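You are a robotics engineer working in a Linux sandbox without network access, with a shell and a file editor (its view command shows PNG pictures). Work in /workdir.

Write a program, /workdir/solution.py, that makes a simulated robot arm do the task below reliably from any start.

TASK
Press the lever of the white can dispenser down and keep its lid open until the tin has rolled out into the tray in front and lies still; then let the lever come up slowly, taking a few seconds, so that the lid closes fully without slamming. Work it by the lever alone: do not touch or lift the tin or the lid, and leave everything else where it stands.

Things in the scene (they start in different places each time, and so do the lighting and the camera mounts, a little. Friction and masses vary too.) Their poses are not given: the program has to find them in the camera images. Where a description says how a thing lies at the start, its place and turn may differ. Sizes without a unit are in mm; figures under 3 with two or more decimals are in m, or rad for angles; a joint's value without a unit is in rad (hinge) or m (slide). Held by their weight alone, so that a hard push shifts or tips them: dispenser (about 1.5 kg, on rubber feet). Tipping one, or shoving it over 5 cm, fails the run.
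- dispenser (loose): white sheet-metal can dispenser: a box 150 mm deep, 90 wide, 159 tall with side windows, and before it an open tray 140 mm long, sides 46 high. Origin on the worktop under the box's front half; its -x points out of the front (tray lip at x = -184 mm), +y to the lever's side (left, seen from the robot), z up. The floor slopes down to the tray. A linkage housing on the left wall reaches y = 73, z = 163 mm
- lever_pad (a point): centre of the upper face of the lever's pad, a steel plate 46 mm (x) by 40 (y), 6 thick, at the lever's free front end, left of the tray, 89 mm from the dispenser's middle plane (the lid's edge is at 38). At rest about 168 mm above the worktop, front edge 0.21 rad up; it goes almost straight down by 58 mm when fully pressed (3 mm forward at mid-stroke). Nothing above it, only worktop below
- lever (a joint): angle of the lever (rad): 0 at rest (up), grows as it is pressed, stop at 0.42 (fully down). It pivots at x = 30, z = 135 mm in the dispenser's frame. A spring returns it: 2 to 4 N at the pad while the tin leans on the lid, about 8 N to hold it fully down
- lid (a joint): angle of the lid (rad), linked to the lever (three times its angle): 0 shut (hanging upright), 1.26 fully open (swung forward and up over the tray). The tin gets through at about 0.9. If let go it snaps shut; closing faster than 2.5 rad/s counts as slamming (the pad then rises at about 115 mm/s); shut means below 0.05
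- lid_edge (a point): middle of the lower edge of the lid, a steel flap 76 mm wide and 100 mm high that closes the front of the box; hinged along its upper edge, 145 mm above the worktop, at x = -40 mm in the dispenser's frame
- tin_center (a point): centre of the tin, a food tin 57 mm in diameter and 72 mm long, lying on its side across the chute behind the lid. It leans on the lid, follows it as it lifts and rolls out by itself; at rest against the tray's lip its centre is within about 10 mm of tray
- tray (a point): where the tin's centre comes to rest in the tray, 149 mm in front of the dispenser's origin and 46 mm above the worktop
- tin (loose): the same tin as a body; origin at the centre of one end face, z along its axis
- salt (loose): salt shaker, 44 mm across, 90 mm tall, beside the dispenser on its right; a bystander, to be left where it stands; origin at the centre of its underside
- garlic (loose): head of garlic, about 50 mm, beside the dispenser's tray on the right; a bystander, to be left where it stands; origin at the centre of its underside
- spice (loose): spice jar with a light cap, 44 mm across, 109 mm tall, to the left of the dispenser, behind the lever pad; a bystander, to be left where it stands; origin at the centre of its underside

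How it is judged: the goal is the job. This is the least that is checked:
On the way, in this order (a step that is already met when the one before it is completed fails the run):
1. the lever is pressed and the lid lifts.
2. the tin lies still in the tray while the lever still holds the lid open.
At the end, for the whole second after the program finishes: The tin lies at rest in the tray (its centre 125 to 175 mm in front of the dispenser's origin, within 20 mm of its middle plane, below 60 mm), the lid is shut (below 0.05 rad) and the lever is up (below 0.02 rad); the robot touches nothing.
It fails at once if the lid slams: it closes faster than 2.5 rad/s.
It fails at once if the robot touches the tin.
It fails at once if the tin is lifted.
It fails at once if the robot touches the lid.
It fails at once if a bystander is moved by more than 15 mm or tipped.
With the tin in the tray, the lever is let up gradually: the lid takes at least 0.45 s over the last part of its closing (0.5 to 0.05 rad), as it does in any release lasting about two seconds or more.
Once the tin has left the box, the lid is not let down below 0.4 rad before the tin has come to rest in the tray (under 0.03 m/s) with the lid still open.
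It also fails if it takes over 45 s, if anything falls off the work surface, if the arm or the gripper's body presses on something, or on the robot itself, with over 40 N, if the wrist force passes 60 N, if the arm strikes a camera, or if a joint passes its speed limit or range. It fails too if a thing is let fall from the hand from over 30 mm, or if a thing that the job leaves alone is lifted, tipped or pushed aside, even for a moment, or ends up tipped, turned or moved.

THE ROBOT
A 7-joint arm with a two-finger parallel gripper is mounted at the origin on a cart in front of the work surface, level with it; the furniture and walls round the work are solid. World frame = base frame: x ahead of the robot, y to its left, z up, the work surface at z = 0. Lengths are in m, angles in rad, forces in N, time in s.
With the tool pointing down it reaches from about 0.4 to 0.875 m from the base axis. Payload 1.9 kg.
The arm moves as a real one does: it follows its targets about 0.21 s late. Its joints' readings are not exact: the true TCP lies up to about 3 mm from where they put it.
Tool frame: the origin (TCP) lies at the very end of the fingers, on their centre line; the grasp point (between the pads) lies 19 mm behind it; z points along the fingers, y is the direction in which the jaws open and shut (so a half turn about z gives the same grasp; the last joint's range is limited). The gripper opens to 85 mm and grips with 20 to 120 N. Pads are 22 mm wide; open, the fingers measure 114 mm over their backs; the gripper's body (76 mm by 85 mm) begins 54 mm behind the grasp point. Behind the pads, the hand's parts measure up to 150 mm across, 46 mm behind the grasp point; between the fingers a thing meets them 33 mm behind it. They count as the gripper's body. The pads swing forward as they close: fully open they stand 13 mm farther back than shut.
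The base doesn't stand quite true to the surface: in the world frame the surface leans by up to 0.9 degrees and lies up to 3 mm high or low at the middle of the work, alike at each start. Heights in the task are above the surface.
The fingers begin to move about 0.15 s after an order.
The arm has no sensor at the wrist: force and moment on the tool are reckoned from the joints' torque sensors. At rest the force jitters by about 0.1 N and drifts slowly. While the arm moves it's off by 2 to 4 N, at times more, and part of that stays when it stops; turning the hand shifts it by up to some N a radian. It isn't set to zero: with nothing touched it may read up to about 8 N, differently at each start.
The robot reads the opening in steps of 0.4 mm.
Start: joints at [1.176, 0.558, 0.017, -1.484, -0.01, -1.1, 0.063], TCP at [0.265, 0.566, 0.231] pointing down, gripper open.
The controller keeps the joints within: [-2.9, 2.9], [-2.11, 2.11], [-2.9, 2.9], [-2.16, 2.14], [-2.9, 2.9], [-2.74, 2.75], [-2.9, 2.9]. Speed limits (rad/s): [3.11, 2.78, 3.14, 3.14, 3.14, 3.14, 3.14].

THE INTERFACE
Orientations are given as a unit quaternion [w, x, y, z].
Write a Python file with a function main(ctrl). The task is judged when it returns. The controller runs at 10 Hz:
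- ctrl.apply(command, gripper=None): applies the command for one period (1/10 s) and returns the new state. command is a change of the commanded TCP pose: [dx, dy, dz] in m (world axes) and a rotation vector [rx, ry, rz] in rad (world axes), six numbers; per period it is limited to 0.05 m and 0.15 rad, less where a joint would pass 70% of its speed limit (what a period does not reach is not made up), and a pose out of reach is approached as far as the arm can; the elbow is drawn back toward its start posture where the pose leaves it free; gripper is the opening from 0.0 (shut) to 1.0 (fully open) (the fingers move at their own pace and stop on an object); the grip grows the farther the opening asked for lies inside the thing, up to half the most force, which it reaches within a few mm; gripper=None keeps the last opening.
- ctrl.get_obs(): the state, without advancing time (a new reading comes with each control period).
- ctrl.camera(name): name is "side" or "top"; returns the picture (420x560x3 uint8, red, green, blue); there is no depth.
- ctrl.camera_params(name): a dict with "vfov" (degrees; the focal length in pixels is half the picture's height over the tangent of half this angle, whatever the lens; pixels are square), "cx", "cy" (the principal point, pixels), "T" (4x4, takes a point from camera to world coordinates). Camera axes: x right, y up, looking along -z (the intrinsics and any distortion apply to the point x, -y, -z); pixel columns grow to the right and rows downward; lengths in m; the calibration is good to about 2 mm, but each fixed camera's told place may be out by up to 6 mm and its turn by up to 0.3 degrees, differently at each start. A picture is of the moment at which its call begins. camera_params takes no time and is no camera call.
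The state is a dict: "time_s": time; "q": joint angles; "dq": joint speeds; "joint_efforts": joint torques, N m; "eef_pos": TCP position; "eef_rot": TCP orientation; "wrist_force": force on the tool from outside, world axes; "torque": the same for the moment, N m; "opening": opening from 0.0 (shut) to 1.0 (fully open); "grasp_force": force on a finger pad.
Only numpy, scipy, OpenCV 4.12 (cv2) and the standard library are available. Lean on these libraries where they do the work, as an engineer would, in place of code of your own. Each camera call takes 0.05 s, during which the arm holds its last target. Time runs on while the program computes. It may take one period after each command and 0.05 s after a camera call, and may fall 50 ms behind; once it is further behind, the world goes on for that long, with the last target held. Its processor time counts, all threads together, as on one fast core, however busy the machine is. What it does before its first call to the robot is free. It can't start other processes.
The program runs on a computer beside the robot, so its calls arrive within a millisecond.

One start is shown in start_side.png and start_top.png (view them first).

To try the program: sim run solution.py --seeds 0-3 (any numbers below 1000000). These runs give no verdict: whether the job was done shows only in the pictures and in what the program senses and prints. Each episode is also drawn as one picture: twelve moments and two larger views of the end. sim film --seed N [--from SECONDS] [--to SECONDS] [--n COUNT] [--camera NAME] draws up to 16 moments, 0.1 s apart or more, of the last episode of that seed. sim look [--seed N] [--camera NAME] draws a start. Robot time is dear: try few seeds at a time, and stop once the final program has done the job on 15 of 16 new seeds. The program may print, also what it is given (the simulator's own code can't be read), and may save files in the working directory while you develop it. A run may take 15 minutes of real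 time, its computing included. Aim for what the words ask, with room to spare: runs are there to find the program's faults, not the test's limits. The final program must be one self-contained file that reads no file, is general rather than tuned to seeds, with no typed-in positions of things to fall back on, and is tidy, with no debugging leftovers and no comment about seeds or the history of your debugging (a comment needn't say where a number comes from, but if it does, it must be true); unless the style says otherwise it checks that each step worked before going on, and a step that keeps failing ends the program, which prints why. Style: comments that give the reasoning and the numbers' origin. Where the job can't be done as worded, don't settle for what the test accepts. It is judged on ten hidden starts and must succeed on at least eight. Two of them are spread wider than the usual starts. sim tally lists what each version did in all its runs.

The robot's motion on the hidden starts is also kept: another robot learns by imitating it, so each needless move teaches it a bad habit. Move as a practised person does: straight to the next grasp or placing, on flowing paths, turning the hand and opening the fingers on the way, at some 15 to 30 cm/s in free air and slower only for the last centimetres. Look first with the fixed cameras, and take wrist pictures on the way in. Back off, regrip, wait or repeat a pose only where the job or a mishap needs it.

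View /workdir/start_side.png

View /workdir/start_top.png

```bash
cd /workdir; ls -la; sim --help; nproc; python3 -c "import cv2,scipy,numpy;print(cv2.__version__,scipy.__version__,numpy.__version__)"
```

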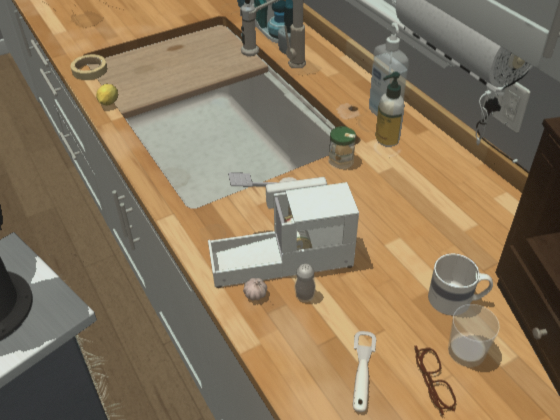

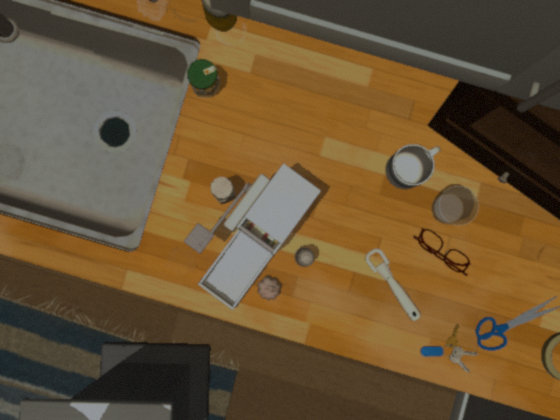

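```text
total 672
drwxr-xr-x  3 agent agent   4096 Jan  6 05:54 .
drwxr-xr-x 23 root  root    4096 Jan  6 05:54 ..
drwxr-xr-x  2 agent agent   4096 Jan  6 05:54 pics
-rw-r--r--  1 agent agent 330341 Jan  1  1970 start_side.png
-rw-r--r--  1 agent agent 343195 Jan  1  1970 start_top.png
usage: sim [-h] {run,look,film,tally} ...

positional arguments:
  {run,look,film,tally}

options:
  -h, --help            show this help message and exit
4
4.12.0 1.16.1 2.3.5
```

```bash
cd /workdir; sim run --help; sim look --help; sim film --help; sim tally; for s in 1 2 3; do sim look --seed $s; done; ls pics
```

```text
usage: sim run [-h] [--seeds SEEDS] [--film] program

positional arguments:
  program

options:
  -h, --help     show this help message and exit
  --seeds SEEDS
  --film
usage: sim look [-h] [--seed SEED] [--camera CAMERA]

options:
  -h, --help       show this help message and exit
  --seed SEED
  --camera CAMERA
usage: sim film [-h] [--seed SEED] [--from START] [--to STOP] [--n N]
                [--camera CAMERA]

options:
  -h, --help       show this help message and exit
  --seed SEED
  --from START
  --to STOP
  --n N
  --camera CAMERA
no runs yet
picture: /workdir/pics/look_1.png
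picture: /workdir/pics/look_2.png
picture: /workdir/pics/look_3.png
look_1.png
look_2.png
look_3.png
```

View /workdir/pics/look_1.png

View /workdir/pics/look_2.png

View /workdir/pics/look_3.png

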